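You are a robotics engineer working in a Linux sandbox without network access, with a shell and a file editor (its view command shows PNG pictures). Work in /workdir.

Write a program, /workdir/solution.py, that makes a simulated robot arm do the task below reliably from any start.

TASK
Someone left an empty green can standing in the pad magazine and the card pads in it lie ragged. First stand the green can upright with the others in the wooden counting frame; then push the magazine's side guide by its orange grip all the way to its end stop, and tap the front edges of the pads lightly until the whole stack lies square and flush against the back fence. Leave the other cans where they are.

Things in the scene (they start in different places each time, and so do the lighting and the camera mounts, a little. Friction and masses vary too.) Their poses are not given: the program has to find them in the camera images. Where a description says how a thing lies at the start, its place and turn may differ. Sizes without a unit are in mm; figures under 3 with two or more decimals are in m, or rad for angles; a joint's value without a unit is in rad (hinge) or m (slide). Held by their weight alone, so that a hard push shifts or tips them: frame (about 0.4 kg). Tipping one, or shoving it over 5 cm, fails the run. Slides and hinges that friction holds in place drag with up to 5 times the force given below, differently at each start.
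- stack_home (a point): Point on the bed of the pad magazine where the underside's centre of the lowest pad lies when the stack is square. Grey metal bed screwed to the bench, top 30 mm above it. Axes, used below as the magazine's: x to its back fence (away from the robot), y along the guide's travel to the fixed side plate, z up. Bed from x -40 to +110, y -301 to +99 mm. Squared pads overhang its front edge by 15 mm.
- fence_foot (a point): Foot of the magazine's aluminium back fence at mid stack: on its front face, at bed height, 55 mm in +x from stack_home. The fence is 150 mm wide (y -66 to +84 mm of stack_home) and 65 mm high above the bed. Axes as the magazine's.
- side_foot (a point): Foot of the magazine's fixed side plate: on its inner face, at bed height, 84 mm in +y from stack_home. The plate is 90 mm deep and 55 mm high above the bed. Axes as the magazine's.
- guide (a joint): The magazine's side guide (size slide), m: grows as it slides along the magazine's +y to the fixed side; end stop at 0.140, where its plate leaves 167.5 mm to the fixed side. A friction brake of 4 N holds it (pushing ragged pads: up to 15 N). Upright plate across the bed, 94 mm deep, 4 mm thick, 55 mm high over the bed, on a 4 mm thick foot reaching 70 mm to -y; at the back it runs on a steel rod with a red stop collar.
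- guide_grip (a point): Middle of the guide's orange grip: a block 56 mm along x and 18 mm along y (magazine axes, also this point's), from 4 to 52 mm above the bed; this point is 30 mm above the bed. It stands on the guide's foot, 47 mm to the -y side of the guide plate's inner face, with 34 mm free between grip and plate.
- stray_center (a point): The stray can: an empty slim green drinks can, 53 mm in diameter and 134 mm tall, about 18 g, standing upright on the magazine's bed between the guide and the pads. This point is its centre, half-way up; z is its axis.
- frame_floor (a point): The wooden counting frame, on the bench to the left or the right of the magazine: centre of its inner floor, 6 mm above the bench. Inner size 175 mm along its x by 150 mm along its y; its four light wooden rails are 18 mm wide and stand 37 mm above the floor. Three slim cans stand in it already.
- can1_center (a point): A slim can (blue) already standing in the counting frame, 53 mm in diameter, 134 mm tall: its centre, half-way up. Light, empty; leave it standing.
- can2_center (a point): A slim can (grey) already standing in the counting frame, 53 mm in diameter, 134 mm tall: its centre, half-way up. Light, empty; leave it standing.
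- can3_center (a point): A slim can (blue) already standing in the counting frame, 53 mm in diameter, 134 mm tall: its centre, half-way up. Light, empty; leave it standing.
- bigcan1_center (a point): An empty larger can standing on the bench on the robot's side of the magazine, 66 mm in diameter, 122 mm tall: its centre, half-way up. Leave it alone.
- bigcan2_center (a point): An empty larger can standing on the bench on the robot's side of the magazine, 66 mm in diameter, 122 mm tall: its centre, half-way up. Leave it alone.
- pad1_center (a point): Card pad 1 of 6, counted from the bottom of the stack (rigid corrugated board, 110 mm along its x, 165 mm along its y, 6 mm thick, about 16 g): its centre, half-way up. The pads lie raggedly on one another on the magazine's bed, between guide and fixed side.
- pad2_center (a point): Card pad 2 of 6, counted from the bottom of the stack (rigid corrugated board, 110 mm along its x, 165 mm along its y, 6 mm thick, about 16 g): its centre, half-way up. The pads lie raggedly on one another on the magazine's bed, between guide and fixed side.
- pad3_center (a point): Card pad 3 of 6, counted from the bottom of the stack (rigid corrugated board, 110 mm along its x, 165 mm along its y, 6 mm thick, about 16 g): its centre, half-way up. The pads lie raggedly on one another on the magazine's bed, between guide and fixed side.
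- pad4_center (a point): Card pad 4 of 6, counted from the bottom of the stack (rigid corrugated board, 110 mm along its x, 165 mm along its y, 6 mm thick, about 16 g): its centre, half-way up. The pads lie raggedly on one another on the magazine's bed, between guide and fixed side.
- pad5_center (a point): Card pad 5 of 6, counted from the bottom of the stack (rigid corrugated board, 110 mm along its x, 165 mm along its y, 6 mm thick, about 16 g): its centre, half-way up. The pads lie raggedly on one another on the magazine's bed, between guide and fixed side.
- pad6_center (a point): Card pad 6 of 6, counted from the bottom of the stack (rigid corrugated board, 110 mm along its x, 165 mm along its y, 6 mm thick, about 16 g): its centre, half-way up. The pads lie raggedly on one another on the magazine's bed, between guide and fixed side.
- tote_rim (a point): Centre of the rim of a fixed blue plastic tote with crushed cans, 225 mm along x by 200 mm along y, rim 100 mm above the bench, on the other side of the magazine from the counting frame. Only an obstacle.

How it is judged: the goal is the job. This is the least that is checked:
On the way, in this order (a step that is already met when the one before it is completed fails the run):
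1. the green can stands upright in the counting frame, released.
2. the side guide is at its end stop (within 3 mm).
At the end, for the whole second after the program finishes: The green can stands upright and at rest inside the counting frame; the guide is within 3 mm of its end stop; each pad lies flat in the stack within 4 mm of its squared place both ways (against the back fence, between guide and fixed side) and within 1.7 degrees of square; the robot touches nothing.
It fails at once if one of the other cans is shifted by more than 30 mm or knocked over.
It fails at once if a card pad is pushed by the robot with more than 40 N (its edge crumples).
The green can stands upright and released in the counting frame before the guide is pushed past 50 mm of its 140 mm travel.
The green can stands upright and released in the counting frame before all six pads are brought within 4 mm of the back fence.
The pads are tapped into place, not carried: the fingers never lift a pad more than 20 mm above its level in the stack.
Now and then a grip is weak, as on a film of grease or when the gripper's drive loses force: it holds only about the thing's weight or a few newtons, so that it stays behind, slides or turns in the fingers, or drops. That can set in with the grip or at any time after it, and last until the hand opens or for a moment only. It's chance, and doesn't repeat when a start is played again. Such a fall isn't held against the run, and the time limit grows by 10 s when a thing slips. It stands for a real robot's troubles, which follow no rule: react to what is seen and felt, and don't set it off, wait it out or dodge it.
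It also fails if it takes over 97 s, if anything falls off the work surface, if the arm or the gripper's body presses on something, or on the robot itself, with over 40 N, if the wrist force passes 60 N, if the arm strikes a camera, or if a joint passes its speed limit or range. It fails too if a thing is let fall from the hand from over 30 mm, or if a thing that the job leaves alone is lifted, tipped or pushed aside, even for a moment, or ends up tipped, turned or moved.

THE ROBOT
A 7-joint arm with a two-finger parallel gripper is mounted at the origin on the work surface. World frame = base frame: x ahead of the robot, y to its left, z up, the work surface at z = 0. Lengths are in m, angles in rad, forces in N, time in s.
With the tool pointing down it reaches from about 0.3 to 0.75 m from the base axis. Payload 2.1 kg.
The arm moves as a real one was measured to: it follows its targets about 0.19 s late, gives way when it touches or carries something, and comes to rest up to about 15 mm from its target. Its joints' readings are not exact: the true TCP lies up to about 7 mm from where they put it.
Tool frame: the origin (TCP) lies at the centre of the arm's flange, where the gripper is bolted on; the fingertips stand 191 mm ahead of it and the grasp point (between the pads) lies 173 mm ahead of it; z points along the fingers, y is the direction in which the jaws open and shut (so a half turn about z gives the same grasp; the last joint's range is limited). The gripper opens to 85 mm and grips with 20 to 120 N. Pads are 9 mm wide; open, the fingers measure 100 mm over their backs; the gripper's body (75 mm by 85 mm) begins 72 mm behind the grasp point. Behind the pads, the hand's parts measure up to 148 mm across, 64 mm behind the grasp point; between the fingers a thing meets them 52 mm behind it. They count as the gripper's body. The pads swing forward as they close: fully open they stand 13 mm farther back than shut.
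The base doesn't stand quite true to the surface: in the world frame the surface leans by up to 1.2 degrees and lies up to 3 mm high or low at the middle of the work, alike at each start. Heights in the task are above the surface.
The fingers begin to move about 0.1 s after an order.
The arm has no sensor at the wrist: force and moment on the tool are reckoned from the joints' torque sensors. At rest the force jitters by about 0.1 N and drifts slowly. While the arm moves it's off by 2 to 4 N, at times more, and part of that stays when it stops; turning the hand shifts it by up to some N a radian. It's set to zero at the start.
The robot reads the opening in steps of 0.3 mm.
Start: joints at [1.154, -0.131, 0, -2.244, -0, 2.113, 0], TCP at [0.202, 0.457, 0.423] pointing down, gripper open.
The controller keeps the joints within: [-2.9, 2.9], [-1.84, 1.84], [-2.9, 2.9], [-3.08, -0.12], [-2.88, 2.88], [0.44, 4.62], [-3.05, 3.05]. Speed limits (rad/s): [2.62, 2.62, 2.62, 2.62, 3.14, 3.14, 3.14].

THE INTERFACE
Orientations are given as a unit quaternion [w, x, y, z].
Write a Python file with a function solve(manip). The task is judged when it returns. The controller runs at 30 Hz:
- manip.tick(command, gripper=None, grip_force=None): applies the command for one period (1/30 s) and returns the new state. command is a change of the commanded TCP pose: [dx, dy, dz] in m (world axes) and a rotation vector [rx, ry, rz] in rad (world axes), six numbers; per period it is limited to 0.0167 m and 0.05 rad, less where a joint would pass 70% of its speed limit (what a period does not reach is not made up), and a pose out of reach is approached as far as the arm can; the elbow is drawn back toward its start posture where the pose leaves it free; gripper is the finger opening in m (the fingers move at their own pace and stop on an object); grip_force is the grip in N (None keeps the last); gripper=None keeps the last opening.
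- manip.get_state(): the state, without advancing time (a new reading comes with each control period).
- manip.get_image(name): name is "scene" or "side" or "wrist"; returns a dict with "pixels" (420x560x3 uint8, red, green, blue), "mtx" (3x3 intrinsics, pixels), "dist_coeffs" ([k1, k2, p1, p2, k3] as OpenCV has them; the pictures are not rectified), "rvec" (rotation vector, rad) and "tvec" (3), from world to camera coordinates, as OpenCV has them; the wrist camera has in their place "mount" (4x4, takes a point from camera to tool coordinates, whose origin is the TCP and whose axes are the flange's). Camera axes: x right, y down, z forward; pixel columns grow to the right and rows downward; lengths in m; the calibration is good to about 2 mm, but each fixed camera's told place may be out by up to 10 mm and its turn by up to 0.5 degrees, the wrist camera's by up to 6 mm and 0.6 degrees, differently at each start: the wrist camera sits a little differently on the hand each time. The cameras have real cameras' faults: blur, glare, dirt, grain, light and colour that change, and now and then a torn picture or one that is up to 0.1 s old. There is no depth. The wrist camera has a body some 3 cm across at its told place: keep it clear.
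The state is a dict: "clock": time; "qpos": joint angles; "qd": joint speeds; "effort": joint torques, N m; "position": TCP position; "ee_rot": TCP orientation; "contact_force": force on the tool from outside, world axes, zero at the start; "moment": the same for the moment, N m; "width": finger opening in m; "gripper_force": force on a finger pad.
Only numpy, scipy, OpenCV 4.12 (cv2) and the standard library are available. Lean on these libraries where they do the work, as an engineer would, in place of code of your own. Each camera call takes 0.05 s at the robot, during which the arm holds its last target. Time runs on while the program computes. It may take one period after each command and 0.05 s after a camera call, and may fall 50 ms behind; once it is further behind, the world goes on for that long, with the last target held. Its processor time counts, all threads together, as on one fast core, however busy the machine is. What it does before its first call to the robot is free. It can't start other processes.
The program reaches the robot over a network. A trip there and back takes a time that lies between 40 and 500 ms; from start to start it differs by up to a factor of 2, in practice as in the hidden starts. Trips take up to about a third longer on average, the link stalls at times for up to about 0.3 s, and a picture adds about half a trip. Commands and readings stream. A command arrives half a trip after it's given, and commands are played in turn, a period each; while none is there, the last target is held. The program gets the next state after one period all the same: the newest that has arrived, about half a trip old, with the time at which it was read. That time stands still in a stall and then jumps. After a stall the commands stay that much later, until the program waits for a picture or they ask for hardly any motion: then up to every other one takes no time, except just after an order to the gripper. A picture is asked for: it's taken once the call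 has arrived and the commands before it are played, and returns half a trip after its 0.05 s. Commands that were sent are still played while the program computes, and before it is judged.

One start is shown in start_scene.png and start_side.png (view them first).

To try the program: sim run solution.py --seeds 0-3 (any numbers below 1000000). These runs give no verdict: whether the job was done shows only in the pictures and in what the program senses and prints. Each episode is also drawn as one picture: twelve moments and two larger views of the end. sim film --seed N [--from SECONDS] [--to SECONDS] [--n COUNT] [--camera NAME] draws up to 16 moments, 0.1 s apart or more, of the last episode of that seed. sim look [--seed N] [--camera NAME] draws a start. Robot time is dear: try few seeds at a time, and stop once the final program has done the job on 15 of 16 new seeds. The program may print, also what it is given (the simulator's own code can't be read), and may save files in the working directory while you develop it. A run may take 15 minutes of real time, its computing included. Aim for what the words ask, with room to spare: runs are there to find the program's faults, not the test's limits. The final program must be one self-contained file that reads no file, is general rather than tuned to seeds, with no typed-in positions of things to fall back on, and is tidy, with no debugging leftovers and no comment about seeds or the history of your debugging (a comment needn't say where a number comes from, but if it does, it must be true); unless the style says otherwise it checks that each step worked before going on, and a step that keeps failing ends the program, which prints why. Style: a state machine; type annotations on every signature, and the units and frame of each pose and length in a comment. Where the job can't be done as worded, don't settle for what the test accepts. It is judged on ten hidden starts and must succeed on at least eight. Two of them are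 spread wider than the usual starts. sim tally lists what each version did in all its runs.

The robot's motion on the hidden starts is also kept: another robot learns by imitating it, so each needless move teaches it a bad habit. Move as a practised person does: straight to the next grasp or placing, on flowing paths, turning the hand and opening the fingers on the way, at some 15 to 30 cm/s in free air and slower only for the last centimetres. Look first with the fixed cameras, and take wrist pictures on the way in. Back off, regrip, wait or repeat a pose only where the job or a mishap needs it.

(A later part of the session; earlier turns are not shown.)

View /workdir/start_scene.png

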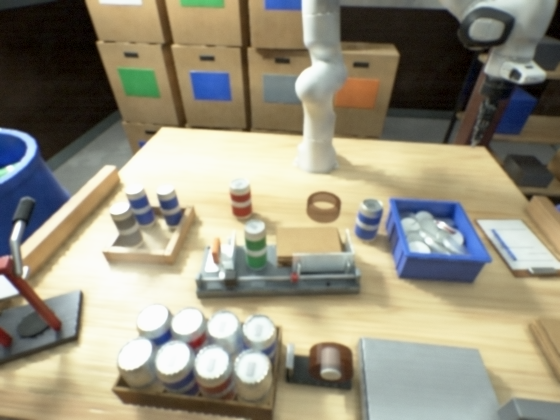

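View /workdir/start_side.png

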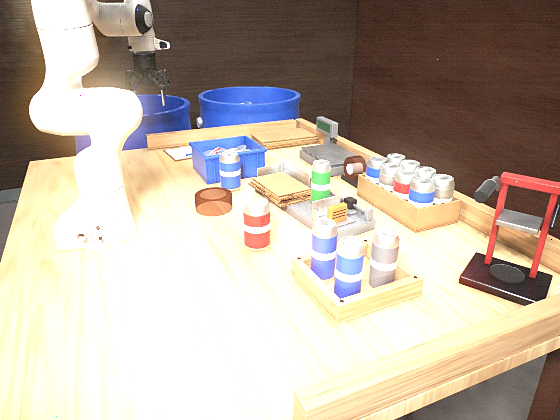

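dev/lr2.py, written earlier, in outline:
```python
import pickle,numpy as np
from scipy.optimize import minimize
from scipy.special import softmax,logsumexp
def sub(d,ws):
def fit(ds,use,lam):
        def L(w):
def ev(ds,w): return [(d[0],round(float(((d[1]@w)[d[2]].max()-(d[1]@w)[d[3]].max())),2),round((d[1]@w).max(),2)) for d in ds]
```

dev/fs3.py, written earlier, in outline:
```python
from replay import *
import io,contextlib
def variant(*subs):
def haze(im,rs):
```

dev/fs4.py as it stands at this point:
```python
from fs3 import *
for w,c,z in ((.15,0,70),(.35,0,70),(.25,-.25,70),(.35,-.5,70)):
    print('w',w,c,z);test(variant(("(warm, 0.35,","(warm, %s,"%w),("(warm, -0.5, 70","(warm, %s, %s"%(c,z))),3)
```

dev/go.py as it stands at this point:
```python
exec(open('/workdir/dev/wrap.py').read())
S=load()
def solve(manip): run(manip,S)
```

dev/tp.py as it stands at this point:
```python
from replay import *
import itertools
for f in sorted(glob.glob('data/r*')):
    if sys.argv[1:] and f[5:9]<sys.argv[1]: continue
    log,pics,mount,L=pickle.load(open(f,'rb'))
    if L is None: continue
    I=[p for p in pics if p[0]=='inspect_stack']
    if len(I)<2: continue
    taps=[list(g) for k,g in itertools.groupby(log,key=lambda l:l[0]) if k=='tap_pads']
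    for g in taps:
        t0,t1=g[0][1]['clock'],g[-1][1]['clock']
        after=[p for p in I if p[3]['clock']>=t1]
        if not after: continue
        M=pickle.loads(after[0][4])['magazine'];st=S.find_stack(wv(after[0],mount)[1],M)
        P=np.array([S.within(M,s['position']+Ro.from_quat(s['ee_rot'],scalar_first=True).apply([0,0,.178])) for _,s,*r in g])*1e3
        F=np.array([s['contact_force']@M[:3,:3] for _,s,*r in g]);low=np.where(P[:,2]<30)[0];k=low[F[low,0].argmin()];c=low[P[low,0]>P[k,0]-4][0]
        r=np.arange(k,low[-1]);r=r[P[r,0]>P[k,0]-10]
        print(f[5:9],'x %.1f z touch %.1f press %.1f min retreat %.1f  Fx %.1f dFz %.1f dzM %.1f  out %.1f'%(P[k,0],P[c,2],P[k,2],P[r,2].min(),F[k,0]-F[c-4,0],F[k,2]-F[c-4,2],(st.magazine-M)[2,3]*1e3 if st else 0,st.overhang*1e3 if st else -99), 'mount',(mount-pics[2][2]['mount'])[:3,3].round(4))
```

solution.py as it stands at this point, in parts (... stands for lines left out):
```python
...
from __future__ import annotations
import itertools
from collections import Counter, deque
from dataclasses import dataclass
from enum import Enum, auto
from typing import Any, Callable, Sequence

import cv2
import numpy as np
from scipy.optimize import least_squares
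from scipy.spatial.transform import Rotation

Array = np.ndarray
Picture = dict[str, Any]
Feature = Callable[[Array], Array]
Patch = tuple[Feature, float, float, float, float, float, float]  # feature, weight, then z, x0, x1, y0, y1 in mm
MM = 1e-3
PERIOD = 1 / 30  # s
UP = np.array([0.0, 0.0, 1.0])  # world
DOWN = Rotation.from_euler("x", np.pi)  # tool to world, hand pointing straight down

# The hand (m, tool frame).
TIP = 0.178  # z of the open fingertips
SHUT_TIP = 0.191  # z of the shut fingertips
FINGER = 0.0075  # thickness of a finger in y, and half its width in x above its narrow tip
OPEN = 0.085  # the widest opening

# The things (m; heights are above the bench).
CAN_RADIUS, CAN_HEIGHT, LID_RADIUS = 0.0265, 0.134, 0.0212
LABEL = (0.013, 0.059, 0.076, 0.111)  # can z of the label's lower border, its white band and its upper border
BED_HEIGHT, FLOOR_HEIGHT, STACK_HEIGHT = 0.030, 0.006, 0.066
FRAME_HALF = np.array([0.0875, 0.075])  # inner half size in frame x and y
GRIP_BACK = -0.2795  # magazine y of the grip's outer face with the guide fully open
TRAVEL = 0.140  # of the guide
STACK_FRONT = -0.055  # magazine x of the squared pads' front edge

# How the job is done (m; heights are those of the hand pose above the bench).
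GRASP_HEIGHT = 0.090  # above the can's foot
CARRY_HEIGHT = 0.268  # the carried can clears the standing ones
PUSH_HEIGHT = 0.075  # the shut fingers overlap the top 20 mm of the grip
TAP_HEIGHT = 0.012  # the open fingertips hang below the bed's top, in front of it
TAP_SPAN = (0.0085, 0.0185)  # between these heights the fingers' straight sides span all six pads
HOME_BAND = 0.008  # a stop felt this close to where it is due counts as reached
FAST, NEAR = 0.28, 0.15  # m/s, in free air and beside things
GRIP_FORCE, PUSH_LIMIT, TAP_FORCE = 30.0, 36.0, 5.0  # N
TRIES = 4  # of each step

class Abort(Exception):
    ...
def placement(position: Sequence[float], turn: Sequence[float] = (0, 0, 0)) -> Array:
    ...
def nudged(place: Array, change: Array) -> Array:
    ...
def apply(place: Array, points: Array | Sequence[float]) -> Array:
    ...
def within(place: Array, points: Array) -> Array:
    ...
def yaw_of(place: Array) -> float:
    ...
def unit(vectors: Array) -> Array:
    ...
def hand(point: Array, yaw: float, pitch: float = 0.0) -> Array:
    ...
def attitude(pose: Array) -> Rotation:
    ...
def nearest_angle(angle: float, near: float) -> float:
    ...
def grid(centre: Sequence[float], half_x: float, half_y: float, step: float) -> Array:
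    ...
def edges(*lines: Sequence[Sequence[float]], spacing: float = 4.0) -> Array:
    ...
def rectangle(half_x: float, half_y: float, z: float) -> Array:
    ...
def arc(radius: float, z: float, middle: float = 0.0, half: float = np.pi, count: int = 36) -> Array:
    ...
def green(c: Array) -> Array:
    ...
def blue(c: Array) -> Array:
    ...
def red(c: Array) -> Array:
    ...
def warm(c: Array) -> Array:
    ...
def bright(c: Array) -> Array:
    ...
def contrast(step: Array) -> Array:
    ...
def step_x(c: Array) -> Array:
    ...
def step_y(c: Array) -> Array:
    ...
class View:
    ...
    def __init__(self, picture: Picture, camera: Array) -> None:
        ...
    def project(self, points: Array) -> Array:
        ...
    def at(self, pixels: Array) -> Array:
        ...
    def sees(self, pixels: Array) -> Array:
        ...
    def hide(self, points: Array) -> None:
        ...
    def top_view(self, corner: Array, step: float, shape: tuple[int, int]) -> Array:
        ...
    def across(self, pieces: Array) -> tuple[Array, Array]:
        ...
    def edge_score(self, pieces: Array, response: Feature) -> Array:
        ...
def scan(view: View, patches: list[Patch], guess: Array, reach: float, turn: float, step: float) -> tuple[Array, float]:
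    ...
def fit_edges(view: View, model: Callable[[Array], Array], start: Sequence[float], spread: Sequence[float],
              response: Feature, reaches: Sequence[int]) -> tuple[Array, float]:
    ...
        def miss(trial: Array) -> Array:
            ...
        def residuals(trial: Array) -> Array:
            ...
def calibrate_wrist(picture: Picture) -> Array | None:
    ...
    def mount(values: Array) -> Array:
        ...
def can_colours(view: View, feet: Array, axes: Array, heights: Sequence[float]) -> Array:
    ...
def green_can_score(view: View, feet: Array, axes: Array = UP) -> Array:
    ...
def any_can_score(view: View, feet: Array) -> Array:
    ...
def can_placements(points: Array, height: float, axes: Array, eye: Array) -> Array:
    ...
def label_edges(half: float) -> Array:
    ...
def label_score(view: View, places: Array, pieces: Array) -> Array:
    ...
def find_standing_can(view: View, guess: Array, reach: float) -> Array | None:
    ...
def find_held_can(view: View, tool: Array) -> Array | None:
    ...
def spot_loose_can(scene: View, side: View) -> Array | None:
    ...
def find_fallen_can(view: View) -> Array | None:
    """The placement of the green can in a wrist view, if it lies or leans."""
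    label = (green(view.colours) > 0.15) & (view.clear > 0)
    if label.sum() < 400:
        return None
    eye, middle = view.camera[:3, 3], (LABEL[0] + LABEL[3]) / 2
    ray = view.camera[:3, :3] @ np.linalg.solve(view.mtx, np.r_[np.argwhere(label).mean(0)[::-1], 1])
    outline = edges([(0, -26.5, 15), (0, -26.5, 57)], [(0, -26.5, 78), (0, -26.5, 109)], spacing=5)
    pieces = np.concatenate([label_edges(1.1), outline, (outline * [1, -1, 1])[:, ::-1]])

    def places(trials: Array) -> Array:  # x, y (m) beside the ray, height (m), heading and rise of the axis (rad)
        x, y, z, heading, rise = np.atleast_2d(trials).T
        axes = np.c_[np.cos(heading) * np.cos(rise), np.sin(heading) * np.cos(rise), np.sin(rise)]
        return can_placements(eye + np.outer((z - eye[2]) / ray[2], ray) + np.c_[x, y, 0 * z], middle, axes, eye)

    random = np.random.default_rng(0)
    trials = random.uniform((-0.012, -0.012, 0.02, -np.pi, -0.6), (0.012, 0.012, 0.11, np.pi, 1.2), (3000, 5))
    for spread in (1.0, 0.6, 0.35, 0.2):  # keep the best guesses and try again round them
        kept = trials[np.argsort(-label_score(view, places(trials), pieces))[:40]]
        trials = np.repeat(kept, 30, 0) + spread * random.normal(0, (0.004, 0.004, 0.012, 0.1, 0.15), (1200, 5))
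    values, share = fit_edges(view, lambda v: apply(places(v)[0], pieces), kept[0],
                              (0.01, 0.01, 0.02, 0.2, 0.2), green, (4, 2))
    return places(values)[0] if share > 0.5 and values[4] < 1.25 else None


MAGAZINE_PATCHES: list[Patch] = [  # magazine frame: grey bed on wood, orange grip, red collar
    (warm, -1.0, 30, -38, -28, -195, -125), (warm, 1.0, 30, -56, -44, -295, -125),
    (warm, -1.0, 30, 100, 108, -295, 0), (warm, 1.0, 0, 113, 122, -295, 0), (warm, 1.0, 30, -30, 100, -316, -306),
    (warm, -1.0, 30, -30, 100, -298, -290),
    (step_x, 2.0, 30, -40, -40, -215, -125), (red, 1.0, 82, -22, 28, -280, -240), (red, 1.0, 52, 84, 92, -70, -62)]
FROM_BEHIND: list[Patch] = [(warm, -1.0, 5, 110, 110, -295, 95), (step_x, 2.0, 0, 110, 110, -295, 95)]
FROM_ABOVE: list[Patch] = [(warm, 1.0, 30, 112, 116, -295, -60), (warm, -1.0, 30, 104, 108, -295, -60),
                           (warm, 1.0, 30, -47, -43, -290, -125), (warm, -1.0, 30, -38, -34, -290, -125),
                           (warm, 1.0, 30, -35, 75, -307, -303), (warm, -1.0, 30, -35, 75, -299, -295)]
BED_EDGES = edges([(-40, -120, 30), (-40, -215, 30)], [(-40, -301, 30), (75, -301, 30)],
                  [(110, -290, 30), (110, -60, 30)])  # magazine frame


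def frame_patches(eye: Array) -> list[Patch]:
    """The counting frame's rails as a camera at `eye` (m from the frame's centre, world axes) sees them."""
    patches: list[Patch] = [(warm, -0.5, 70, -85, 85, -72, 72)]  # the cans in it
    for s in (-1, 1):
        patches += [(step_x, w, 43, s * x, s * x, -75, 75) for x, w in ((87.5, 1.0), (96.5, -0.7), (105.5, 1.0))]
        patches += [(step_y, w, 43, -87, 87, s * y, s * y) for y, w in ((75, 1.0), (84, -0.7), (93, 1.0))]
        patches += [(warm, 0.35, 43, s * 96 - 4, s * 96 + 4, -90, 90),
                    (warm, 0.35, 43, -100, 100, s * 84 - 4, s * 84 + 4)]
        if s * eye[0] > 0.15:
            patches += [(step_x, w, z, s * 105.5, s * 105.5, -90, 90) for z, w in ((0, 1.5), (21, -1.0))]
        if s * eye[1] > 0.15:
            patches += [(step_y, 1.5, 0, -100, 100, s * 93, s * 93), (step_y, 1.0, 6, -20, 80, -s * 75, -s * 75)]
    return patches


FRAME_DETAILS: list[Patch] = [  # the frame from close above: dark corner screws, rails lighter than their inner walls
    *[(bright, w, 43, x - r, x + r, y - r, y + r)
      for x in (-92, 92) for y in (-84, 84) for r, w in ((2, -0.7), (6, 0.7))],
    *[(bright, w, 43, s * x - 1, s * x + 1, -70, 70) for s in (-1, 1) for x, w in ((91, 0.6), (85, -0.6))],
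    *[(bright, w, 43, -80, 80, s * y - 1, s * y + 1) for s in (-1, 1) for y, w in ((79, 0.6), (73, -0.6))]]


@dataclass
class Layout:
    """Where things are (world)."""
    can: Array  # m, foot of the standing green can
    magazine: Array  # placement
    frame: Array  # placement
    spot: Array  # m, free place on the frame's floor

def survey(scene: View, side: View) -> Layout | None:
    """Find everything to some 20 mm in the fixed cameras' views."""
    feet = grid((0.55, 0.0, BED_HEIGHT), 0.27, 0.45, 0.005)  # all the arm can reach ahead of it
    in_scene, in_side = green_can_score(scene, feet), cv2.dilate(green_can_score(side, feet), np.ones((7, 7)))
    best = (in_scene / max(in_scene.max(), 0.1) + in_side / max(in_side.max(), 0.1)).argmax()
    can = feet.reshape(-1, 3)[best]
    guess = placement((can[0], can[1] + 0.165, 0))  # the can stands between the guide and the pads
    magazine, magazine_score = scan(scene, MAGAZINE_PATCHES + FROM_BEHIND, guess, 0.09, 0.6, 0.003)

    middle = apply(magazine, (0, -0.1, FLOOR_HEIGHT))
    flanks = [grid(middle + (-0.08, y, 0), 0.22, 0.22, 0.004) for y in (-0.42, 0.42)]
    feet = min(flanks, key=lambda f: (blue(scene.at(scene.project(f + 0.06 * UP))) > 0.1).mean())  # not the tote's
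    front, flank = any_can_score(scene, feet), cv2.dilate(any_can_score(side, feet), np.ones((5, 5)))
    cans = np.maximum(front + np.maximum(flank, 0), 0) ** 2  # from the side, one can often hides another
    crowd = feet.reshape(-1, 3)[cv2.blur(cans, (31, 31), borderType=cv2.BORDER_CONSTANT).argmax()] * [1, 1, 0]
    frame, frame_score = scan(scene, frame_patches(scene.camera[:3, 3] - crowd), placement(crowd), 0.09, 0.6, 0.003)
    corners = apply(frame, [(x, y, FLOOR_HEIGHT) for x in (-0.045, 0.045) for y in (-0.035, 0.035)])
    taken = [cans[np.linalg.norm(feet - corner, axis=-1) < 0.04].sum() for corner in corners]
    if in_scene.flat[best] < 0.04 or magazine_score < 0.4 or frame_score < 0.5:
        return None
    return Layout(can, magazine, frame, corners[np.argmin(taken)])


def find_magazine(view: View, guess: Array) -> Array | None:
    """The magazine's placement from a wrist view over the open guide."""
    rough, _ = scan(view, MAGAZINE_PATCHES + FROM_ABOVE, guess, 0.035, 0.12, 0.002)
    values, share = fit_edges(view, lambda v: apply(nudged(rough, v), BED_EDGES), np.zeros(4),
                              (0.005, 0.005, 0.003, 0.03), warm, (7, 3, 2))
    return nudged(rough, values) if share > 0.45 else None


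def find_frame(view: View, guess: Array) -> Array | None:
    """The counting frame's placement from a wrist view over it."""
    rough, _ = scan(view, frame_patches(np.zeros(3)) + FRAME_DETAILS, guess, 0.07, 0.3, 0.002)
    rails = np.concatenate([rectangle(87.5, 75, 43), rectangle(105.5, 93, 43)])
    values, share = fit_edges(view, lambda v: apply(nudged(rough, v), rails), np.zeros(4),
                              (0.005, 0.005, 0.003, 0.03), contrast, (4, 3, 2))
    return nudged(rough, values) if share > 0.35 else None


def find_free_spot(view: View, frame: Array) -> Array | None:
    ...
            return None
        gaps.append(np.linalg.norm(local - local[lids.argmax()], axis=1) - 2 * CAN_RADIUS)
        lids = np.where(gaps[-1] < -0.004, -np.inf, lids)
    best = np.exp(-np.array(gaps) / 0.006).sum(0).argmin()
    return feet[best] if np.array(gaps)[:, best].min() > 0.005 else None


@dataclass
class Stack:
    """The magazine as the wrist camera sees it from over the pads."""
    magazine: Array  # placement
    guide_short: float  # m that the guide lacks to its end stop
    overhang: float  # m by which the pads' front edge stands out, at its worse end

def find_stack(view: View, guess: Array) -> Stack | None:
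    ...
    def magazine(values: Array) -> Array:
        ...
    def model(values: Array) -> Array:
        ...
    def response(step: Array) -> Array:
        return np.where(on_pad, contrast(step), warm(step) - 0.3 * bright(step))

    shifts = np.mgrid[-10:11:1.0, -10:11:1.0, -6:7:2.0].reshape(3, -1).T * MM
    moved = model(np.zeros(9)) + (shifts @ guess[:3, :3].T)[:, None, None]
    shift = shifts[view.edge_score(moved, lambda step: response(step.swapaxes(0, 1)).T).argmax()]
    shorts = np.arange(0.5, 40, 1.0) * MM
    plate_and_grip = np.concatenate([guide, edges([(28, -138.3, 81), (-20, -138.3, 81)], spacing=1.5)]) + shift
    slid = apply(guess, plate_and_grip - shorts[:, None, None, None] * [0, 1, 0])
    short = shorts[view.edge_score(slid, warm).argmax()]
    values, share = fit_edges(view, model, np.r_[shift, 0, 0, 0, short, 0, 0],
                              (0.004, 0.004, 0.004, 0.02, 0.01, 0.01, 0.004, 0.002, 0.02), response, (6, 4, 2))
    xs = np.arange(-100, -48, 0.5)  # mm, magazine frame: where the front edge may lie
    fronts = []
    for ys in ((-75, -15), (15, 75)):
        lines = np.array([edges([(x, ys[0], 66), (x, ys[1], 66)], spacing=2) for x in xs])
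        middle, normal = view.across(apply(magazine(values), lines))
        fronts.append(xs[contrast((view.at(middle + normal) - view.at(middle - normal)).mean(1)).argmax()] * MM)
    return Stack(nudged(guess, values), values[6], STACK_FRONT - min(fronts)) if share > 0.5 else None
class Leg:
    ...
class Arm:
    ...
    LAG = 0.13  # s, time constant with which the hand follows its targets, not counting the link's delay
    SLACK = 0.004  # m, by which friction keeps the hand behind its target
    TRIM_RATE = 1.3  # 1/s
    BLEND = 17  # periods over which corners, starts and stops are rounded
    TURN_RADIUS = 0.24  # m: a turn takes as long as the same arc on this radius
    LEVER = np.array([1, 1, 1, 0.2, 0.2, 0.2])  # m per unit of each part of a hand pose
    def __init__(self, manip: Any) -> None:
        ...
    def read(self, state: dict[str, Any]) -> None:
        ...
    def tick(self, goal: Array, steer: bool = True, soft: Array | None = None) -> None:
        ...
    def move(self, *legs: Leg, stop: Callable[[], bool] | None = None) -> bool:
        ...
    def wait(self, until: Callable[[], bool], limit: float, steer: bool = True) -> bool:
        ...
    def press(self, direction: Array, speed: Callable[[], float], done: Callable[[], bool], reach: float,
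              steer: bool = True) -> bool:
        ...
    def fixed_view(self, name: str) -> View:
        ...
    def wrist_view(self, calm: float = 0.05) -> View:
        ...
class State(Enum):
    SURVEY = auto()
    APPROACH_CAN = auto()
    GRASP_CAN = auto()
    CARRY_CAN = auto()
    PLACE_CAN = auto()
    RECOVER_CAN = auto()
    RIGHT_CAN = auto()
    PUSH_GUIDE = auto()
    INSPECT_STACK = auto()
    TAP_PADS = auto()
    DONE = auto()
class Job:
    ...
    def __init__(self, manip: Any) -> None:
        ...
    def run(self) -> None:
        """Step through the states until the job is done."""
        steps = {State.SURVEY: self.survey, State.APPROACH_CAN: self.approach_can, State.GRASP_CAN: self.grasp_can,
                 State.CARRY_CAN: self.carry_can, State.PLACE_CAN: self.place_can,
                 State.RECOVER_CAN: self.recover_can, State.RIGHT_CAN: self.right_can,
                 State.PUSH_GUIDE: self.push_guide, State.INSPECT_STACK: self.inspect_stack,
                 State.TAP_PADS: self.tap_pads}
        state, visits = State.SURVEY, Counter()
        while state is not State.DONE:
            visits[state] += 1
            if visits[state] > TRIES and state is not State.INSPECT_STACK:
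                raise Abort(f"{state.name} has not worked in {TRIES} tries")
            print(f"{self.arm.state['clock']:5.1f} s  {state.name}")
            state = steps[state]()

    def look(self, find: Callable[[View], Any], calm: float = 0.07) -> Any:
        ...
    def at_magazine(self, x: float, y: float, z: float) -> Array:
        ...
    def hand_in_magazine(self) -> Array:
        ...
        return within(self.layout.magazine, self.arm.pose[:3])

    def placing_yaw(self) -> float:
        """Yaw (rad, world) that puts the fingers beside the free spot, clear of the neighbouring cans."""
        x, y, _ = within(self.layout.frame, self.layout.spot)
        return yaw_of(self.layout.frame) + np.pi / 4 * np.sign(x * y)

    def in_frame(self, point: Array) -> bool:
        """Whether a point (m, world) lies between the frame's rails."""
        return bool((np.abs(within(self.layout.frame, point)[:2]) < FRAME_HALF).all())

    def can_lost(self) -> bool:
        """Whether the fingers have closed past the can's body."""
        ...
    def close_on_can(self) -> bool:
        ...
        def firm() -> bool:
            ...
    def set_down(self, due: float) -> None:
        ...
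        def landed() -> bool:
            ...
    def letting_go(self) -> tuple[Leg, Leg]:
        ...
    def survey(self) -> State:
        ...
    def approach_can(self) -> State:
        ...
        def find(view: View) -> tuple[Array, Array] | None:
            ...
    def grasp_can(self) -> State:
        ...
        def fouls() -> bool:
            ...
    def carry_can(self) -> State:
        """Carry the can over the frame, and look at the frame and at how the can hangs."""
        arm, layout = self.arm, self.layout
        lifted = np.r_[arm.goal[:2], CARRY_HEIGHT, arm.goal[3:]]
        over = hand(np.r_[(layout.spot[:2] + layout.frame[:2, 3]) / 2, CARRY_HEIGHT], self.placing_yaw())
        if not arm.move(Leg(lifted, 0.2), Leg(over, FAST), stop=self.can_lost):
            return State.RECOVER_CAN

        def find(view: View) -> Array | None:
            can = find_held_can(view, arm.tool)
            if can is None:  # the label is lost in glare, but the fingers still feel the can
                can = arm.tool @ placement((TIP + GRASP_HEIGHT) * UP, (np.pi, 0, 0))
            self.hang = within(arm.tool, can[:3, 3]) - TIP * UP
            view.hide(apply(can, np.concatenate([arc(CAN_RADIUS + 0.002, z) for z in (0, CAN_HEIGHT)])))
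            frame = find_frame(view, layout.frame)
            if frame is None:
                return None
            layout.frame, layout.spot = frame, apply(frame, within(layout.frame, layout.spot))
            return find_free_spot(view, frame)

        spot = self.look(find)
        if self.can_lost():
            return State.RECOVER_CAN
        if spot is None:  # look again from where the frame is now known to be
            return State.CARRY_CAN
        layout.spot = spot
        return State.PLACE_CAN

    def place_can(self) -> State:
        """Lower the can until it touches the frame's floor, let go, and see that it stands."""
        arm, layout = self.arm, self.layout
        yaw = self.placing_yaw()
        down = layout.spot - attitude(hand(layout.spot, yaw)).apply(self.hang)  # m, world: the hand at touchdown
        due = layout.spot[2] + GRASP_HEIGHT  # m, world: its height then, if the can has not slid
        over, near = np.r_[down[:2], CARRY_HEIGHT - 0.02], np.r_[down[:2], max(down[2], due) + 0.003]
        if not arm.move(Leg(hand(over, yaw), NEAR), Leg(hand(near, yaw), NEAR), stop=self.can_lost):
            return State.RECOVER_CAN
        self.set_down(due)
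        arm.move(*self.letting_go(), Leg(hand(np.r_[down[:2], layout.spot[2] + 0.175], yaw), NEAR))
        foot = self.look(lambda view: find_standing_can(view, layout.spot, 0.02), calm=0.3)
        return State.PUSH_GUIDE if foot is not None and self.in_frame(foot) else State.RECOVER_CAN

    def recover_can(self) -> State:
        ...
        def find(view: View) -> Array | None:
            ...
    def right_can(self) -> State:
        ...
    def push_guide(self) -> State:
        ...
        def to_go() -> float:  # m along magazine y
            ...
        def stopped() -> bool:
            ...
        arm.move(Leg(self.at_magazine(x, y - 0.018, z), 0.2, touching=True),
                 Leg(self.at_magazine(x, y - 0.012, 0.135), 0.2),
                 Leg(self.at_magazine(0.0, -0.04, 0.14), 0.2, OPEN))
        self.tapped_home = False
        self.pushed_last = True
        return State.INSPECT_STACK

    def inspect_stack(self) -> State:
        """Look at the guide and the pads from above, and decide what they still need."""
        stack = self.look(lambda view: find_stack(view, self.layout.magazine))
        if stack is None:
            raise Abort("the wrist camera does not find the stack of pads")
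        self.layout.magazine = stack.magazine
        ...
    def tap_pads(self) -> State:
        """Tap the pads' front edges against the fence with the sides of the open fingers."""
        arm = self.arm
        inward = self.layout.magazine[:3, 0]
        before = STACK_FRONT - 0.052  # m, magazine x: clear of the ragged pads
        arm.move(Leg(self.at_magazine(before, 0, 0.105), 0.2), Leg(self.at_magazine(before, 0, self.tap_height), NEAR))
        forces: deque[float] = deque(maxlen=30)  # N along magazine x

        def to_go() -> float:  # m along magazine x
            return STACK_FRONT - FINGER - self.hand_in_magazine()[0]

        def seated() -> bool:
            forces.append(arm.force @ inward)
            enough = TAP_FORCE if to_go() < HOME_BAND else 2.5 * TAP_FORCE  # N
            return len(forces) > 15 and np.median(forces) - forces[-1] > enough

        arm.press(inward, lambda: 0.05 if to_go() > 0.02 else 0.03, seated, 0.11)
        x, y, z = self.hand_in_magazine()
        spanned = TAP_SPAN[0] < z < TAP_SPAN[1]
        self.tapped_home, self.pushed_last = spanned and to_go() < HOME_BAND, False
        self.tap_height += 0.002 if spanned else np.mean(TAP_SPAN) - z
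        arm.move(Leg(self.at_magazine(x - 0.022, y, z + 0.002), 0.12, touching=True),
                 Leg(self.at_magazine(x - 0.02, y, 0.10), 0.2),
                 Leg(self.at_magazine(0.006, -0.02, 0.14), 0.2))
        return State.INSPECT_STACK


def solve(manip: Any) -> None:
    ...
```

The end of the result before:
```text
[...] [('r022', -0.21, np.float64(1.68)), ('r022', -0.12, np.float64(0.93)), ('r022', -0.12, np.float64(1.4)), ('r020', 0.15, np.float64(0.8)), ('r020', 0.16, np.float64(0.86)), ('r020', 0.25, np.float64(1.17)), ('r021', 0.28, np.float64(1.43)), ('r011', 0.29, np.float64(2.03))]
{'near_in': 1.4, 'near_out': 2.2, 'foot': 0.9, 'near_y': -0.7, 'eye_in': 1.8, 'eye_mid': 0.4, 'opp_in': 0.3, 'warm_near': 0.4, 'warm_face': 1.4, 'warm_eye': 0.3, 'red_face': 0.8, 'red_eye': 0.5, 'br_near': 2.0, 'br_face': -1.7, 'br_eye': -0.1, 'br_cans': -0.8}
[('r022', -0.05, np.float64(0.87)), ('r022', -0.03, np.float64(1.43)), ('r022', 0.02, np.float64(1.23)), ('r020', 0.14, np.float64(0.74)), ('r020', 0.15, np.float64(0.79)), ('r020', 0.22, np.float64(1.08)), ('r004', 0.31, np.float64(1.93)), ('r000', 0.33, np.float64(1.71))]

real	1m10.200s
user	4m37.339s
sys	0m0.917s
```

```bash
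cd /workdir && cat > dev/lr3.py <<'E'
from lr2 import *
for sel in (['near_in','near_out','foot','near_y','eye_in','opp_in','warm_near','warm_face','warm_eye','br_near','br_face','br_cans'],
            ['near_in','near_out','foot','near_y','ends','eye_in','opp_in','warm_face','warm_eye','warm_inside','br_near','br_face','br_cans']):
    use=np.array([n in sel for n in names])*1.;w=fit(data,use,.3);print({n:x for n,x in zip(names,w.round(1).tolist()) if x});r=ev(data,w);print(sorted(r,key=lambda r:r[1])[:7],min(x[2] for x in r))
E
python3 dev/lr3.py
```

```text
{'near_in': 1.4, 'near_out': 2.2, 'foot': 0.9, 'near_y': -0.7, 'eye_in': 2.0, 'opp_in': 0.5, 'warm_near': 0.5, 'warm_face': 1.7, 'warm_eye': 0.5, 'br_near': 1.9, 'br_face': -1.7, 'br_cans': -0.9}
[('r022', 0.18, np.float64(1.06)), ('r020', 0.19, np.float64(0.87)), ('r020', 0.2, np.float64(0.93)), ('r000', 0.29, np.float64(1.84)), ('r020', 0.29, np.float64(1.27)), ('r000', 0.35, np.float64(1.8)), ('r006', 0.36, np.float64(1.29))] 0.87
{'near_in': 1.4, 'near_out': 2.2, 'foot': 0.9, 'ends': 0.1, 'near_y': -0.8, 'eye_in': 1.4, 'opp_in': 0.4, 'warm_face': 2.0, 'warm_eye': 0.8, 'warm_inside': -0.5, 'br_near': 1.8, 'br_face': -1.7, 'br_cans': -0.9}
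[('r022', 0.16, np.float64(1.1)), ('r020', 0.18, np.float64(0.83)), ('r020', 0.19, np.float64(0.89)), ('r000', 0.29, np.float64(1.79)), ('r020', 0.29, np.float64(1.24)), ('r000', 0.33, np.float64(1.75)), ('r021', 0.34, np.float64(1.36))] 0.83
```

```bash
cd /workdir && cp solution.py dev/sol_v7.py && python3 - <<'E'
s=open('solution.py').read()
def R(a,b):
    global s
    assert s.count(a)==1,a
    s=s.replace(a,b)
a=s.index("def frame_patches(");b=s.index("@dataclass\nclass Layout")
s=s[:a]+'''def frame_from_ahead(side: float) -> list[Patch]:
    """The counting frame seen from its +x, and from its +y or -y by the sign `side`; the cans hide its far rail."""
    top, face, bench = (43, 90, 103, -90, 90), (0, 75, 102, -90, 90), (0, 112, 135, -90, 90)  # at the near rail
    return [(bright, 1.9, *top), (bright, -1.7, *face), (bright, 0.7, *bench), (bright, -0.9, 70, -85, 85, -72, 72),
            (warm, 0.5, *top), (warm, 1.7, *face), (warm, -2.7, *bench),
            (warm, 0.5, 43, -80, 100, 84 * side - 6, 84 * side + 6),
            (step_x, 1.4, 43, 87.5, 87.5, -75, 75), (step_x, 2.2, 43, 105.5, 105.5, -90, 90),
            (step_x, 0.9, 0, 105.5, 105.5, -90, 90), (step_y, -0.7, 43, 92, 135, -80, 80),
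            (step_y, 2.0, 43, -40, 87, 75 * side, 75 * side), (step_y, 0.5, 43, -40, 87, -75 * side, -75 * side)]


FRAME_FROM_ABOVE: list[Patch] = [  # wooden rails, lighter than their inner walls, with dark corner screws
    *[(step_x, w, 43, s * x, s * x, -75, 75) for s in (-1, 1) for x, w in ((87.5, 1.0), (96.5, -0.7), (105.5, 1.0))],
    *[(step_y, w, 43, -87, 87, s * y, s * y) for s in (-1, 1) for y, w in ((75, 1.0), (84, -0.7), (93, 1.0))],
    *[(warm, 0.35, 43, x - 4, x + 4, -90, 90) for x in (-96, 96)],
    *[(warm, 0.35, 43, -100, 100, y - 4, y + 4) for y in (-84, 84)], (warm, -0.5, 70, -85, 85, -72, 72),
    *[(bright, w, 43, s * x - 1, s * x + 1, -70, 70) for s in (-1, 1) for x, w in ((91, 0.6), (85, -0.6))],
    *[(bright, w, 43, -80, 80, s * y - 1, s * y + 1) for s in (-1, 1) for y, w in ((79, 0.6), (73, -0.6))],
    *[(bright, w, 43, x - r, x + r, y - r, y + r)
      for x in (-92, 92) for y in (-84, 84) for r, w in ((2, -0.7), (6, 0.7))]]


'''+s[b:]
R("frame_patches(np.zeros(3)) + FRAME_DETAILS","FRAME_FROM_ABOVE")
R("    frame, frame_score = scan(scene, frame_patches(scene.camera[:3, 3] - crowd), placement(crowd), 0.09, 0.6, 0.003)\n",
  "    patches = frame_from_ahead(np.sign(scene.camera[1, 3] - crowd[1]))\n    frame, frame_score = scan(scene, patches, placement(crowd), 0.09, 0.6, 0.003)\n")
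R("key=lambda f: (blue(scene.at(scene.project(f + 0.06 * UP))) > 0.1).mean())  # not the tote's","key=lambda f: np.percentile(blue(scene.at(scene.project(f + 0.06 * UP))), 88))  # not the tote's")
R("frame_score < 0.5","frame_score < 0.4")
s=s.replace("FROM_BEHIND","BED_FROM_BEHIND").replace("MAGAZINE_PATCHES + FROM_ABOVE","MAGAZINE_PATCHES + BED_FROM_ABOVE")
a=s.index("\nFROM_ABOVE: list");b=s.index("BED_EDGES =")
s=s[:a]+'''
BED_FROM_ABOVE: list[Patch] = [
    (warm, 1.0, 30, 112, 116, -295, -60), (warm, -1.0, 30, 104, 108, -295, -60),
    (warm, 1.0, 30, -47, -43, -290, -125), (warm, -1.0, 30, -38, -34, -290, -125),
    (warm, 1.0, 30, -35, 75, -307, -303), (warm, -1.0, 30, -35, 75, -299, -295)]
'''+s[b:]
open('solution.py','w').write(s)
E
cat > dev/fs4.py <<'E'
from fs3 import *
T[[f for f in T if 'r022' in f][0]]=D[[f for f in T if 'r022' in f][0]][3]['frame']
test(variant(),7)
E
python3 dev/fs4.py
cat > dev/ov.py <<'E'
from fs3 import *
old="contrast((view.at(middle + normal) - view.at(middle - normal)).mean(1))"
m=variant(("fronts.append(xs[","PROF.append(view.at(middle).mean(1));fronts.append(xs["),("MM = 1e-3","MM = 1e-3;PROF=[]"))
xs=np.arange(-100,-48,.5)
from scipy.ndimage import correlate1d
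for f in sorted(glob.glob('data/r*')):
    log,pics,mount,L=pickle.load(open(f,'rb'));o=f[5:9]
    for p in [p for p in pics if p[0]=='inspect_stack'][1:]:
        m.PROF.clear();st=m.find_stack(wv(p,mount)[1],pickle.loads(p[4])['magazine']);o+=' | %.1f'%(st.overhang*1e3)
        for P in m.PROF:
            for n,fn in ((2,m.contrast),(5,lambda s:m.red(s)*0+(s[...,0]-s[...,1])+.15*abs(m.bright(s)))):
                r=fn(correlate1d(P,np.r_[-np.ones(n),0,np.ones(n)]/n,axis=0,mode='nearest'));k=r.argmax();o+='  %5.1f(%.1f)'%(-55-xs[k],r[k]/r[abs(xs-xs[k])>4].max())
    print(o)
E
python3 dev/ov.py
```

```text
   r020 1 [ 19.   1.   0. 125.   0.]
r020 5 none
   r023 5 [11.  2. 16.  6.  0.]
[[11.  1.  0.  0.  0.]
 [20.  2.  5.  3.  0.]]
r000 | 1.5    1.5(3.1)    1.5(7.5)    1.0(6.4)    1.5(11.2)
r001
r002 | 3.0    3.5(4.1)    3.5(3.4)    2.5(3.7)    2.5(2.6)
r003 | 2.5    2.5(6.6)    3.0(9.2)    2.5(2.1)    2.0(4.5)
r004 | 2.5    2.5(5.7)    3.0(4.3)    1.5(3.0)    1.5(2.4)
r005 | 1.0    1.0(2.2)    1.5(1.3)    1.5(3.4)    1.5(1.3)
r006 | 1.0    1.0(4.4)    1.0(3.6)    1.0(3.9)    1.0(2.5)
r007 | 1.5    1.0(3.8)    1.0(5.1)    1.0(3.2)    1.0(5.4)
r008 | 1.5    1.5(8.7)    1.5(12.1)    1.5(4.0)    1.5(4.3)
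r009 | 2.5    2.5(2.5)    2.5(5.3)    2.5(2.6)    2.5(3.0)
r010
r011 | 4.0    4.0(2.7)    4.0(5.0)    3.0(3.0)    3.0(5.3) | 2.0    2.0(5.7)    2.5(5.6)    1.0(3.9)    1.0(7.0)
r012 | 2.5    1.5(2.8)    1.5(2.4)    2.5(2.6)    2.5(2.3)
r013 | 2.5    2.5(4.9)    2.5(5.8)    1.0(3.5)    1.0(5.9)
r014 | 1.0    0.5(5.3)    1.0(6.6)    1.0(4.7)    1.0(5.5)
r015 | 1.5    1.0(5.9)    1.0(5.0)    1.5(5.3)    1.5(5.0)
r016
r017
r018 | 1.5    1.5(6.8)    1.5(6.7)    1.0(4.5)    1.0(7.9)
r019 | 2.0    2.0(5.1)    2.5(5.2)    1.0(2.1)    1.0(5.5)
r020 | 2.0    2.0(2.5)    2.0(2.8)    1.0(2.4)    1.0(3.1)
r021 | 2.5    2.5(4.1)    3.0(3.2)    0.5(3.2)    0.5(2.1)
r022 | 1.0    0.5(3.1)    0.5(4.4)    1.0(2.5)    1.0(2.8)
r023 | 6.5    6.5(7.0)    6.5(7.9)    5.5(2.0)    5.5(2.8) | 1.0    1.0(1.8)    1.0(4.3)    1.0(2.2)    1.5(2.2)
r024 | 14.0   13.5(1.5)   13.5(6.7)   14.0(1.2)   14.0(1.8) | 1.0    1.0(1.1)    1.0(1.8)    1.0(1.2)    1.0(1.8)
```

```bash
cd /workdir && sed -i 's/((2,m.contrast),(5,lambda s:m.red(s)\*0+(s\[...,0\]-s\[...,1\])+.15\*abs(m.bright(s))))/((5,m.contrast),(5,lambda s:2*(s[...,0]-s[...,1])+m.contrast(s)))/' dev/ov.py && python3 dev/ov.py
```

```text
r000 | 1.5    1.5(2.8)    1.5(5.5)    1.0(5.9)    1.5(8.3)
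r001
r002 | 3.0    3.5(3.1)    3.5(3.2)    2.5(2.2)    2.5(2.4)
r003 | 2.5    3.5(2.1)    3.0(5.5)    2.0(1.5)    2.0(2.7)
r004 | 2.5    3.0(4.0)    3.0(4.5)    1.5(2.6)    1.5(2.7)
r005 | 1.0    1.0(1.6)    1.0(1.9)    1.5(2.2)    1.5(1.9)
r006 | 1.0    1.0(3.3)    1.0(3.5)    1.0(3.3)    1.0(2.9)
r007 | 1.5    1.0(3.2)    1.0(4.4)    1.0(2.7)    1.5(4.9)
r008 | 1.5    1.5(7.1)    1.5(10.0)    1.5(3.0)    1.5(3.6)
r009 | 2.5    2.5(1.6)    2.5(3.1)    2.5(1.8)    2.5(2.3)
r010
r011 | 4.0    4.0(2.5)    4.0(4.2)    3.0(2.2)    3.0(3.7) | 2.0    2.5(3.6)    2.5(4.8)    1.0(2.6)    1.0(4.7)
r012 | 2.5    1.5(2.2)    1.5(2.4)    2.5(2.0)    2.5(2.4)
r013 | 2.5    2.0(3.7)    2.5(4.6)    1.0(3.0)    1.0(4.4)
r014 | 1.0    1.0(4.8)    1.0(5.9)    1.0(4.5)    1.0(5.0)
r015 | 1.5    1.0(4.3)    1.0(4.8)    1.5(4.6)    1.5(4.9)
r016
r017
r018 | 1.5    1.5(4.5)    1.5(5.5)    1.0(4.3)    1.0(6.1)
r019 | 2.0    2.5(2.7)    2.5(3.9)    1.0(1.3)    1.0(2.5)
r020 | 2.0    2.0(1.8)    2.0(2.6)    1.0(2.6)    1.0(3.1)
r021 | 2.5    3.0(2.4)    3.0(3.2)    0.5(2.3)    0.5(2.2)
r022 | 1.0    0.5(2.5)    0.5(3.4)    1.0(1.9)    1.0(2.3)
r023 | 6.5    6.5(4.8)    6.5(6.4)    5.5(1.3)    5.5(1.8) | 1.0    1.5(1.2)    1.0(2.5)    1.0(1.5)    1.0(1.7)
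r024 | 14.0   13.5(2.5)   13.5(5.5)   14.0(1.4)   14.0(1.6) | 1.0    1.0(1.3)    1.0(1.5)    1.0(1.4)    1.0(1.6)
```

```bash
cd /workdir && python3 - <<'E'
s=open('solution.py').read()
def R(a,b):
    global s
    assert s.count(a)==1,a
    s=s.replace(a,b)
R('''        middle, normal = view.across(apply(magazine(values), lines))
        fronts.append(xs[contrast((view.at(middle + normal) - view.at(middle - normal)).mean(1)).argmax()] * MM)
''','''        profile = view.at(view.project(apply(magazine(values), lines[:, :, 0]))).mean(1)
        steps = correlate1d(profile, np.sign(np.arange(-5, 6)), axis=0, mode="nearest")  # wider than the wood's grain
        fronts.append(xs[(contrast(steps) + 2 * (steps[:, 0] - steps[:, 1])).argmax()] * MM)  # card is the redder
''')
R("from scipy.optimize","from scipy.ndimage import correlate1d\nfrom scipy.optimize")
R("SHUT_TIP = 0.191  # z of the shut fingertips\n","")
R("TAP_HEIGHT = 0.012 ","TAP_HEIGHT = 0.013 ")
R("        arm.move(Leg(self.at_magazine(x - 0.022, y, z + 0.002), 0.12, touching=True),",
  "        # The hand sinks as it draws back; it is led upward so that its links do not drag the top pad along.\n        arm.move(Leg(self.at_magazine(x - 0.022, y, z + 0.012), 0.12, touching=True),")
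a=s.index("        over = hand(np.r_[(layout.spot[:2]");b=s.index("    def place_can")
s=s[:a]+'''        if not arm.move(Leg(lifted, 0.2), Leg(self.over_frame(), FAST), stop=self.can_lost):
            return State.RECOVER_CAN

        def find(view: View) -> tuple[Array, Array | None] | None:
            can = find_held_can(view, arm.tool)
            if can is None:  # the label is lost in glare, but the fingers still feel the can
                can = arm.tool @ placement((TIP + GRASP_HEIGHT) * UP, (np.pi, 0, 0))
            self.hang = within(arm.tool, can[:3, 3]) - TIP * UP
            view.hide(apply(can, np.concatenate([arc(CAN_RADIUS + 0.002, z) for z in (0, CAN_HEIGHT)])))
            frame = find_frame(view, layout.frame)
            return None if frame is None else (frame, find_free_spot(view, frame))

        found = self.look(find)
        if self.can_lost():
            return State.RECOVER_CAN
        if found is None:
            return State.CARRY_CAN
        frame, spot = found
        layout.frame, layout.spot = frame, apply(frame, within(layout.frame, layout.spot))
        if spot is None or np.linalg.norm((self.over_frame() - arm.pose)[:2]) > 0.04:
            return State.CARRY_CAN  # not all the cans show from here: look again from where the frame really is
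        layout.spot = spot
        return State.PLACE_CAN

'''+s[b:]
R('''    def in_frame(self''','''    def over_frame(self) -> Array:
        """The hand pose from which the wrist camera sees the frame's cans past the carried one."""
        middle = (self.layout.spot[:2] + self.layout.frame[:2, 3]) / 2  # m, world
        return hand(np.r_[middle, CARRY_HEIGHT], self.placing_yaw())

    def in_frame(self''')
open('solution.py','w').write(s)
E
awk 'length>120{print FILENAME":"FNR": "length}' solution.py; sim run dev/go.py --seeds 20-22 2>&1 | cut -c1-200 | grep -v -E "APPROACH|SURVEY|GRASP|INSPECT"; python3 dev/tp.py r025
```

```text
seed 20: ran (30.67 s, 1.08 s of it while the program computed)
  peaks (forces smoothed over 0.04 s; joint_speed as a share of its limit): {'wrist_N': 24.33, 'joint_speed': 0.25}
  printed:
      6.6 s  CARRY_CAN
     10.9 s  PLACE_CAN
     15.1 s  PUSH_GUIDE
             guide 0.0 mm short, pads 24.0 mm out
     23.2 s  TAP_PADS
             guide 0.0 mm short, pads 1.5 mm out
    Done: the can stands in the frame, the guide is shut and the stack is square.
    saved r025_12709
seed 21: ran (30.3 s, 0.97 s of it while the program computed)
  peaks (forces smoothed over 0.04 s; joint_speed as a share of its limit): {'wrist_N': 28.47, 'joint_speed': 0.21}
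  printed:
      6.3 s  CARRY_CAN
     10.5 s  PLACE_CAN
     14.7 s  PUSH_GUIDE
             guide 0.0 mm short, pads 14.5 mm out
     23.2 s  TAP_PADS
             guide 0.0 mm short, pads 1.5 mm out
    Done: the can stands in the frame, the guide is shut and the stack is square.
    saved r026_13146
seed 22: ran (32.87 s, 1.02 s of it while the program computed)
  peaks (forces smoothed over 0.04 s; joint_speed as a share of its limit): {'wrist_N': 38.39, 'joint_speed': 0.26}
  printed:
      7.4 s  CARRY_CAN
     11.8 s  PLACE_CAN
     16.2 s  PUSH_GUIDE
             guide 0.0 mm short, pads 18.0 mm out
     25.5 s  TAP_PADS
             guide 0.0 mm short, pads 1.5 mm out
    Done: the can stands in the frame, the guide is shut and the stack is square.
    saved r027_14360
seed 20 drawn, picture: /workdir/pics/film_42_20.png
seed 21 drawn, picture: /workdir/pics/film_42_21.png
seed 22 drawn, picture: /workdir/pics/film_42_22.png
3 run
r025 x -66.9 z touch 15.3 press 13.3 min retreat 13.1  Fx -9.5 dFz 4.2 dzM -0.4  out 1.5 mount [ 0.0014 -0.0012  0.0024]
r026 x -66.3 z touch 16.5 press 14.0 min retreat 13.7  Fx -8.2 dFz 2.8 dzM -0.0  out 1.5 mount [ 0.003  -0.0011  0.003 ]
r027 x -65.6 z touch 17.8 press 13.0 min retreat 12.6  Fx -10.2 dFz 6.9 dzM -0.1  out 1.5 mount [-0.0006 -0.0003  0.    ]
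```

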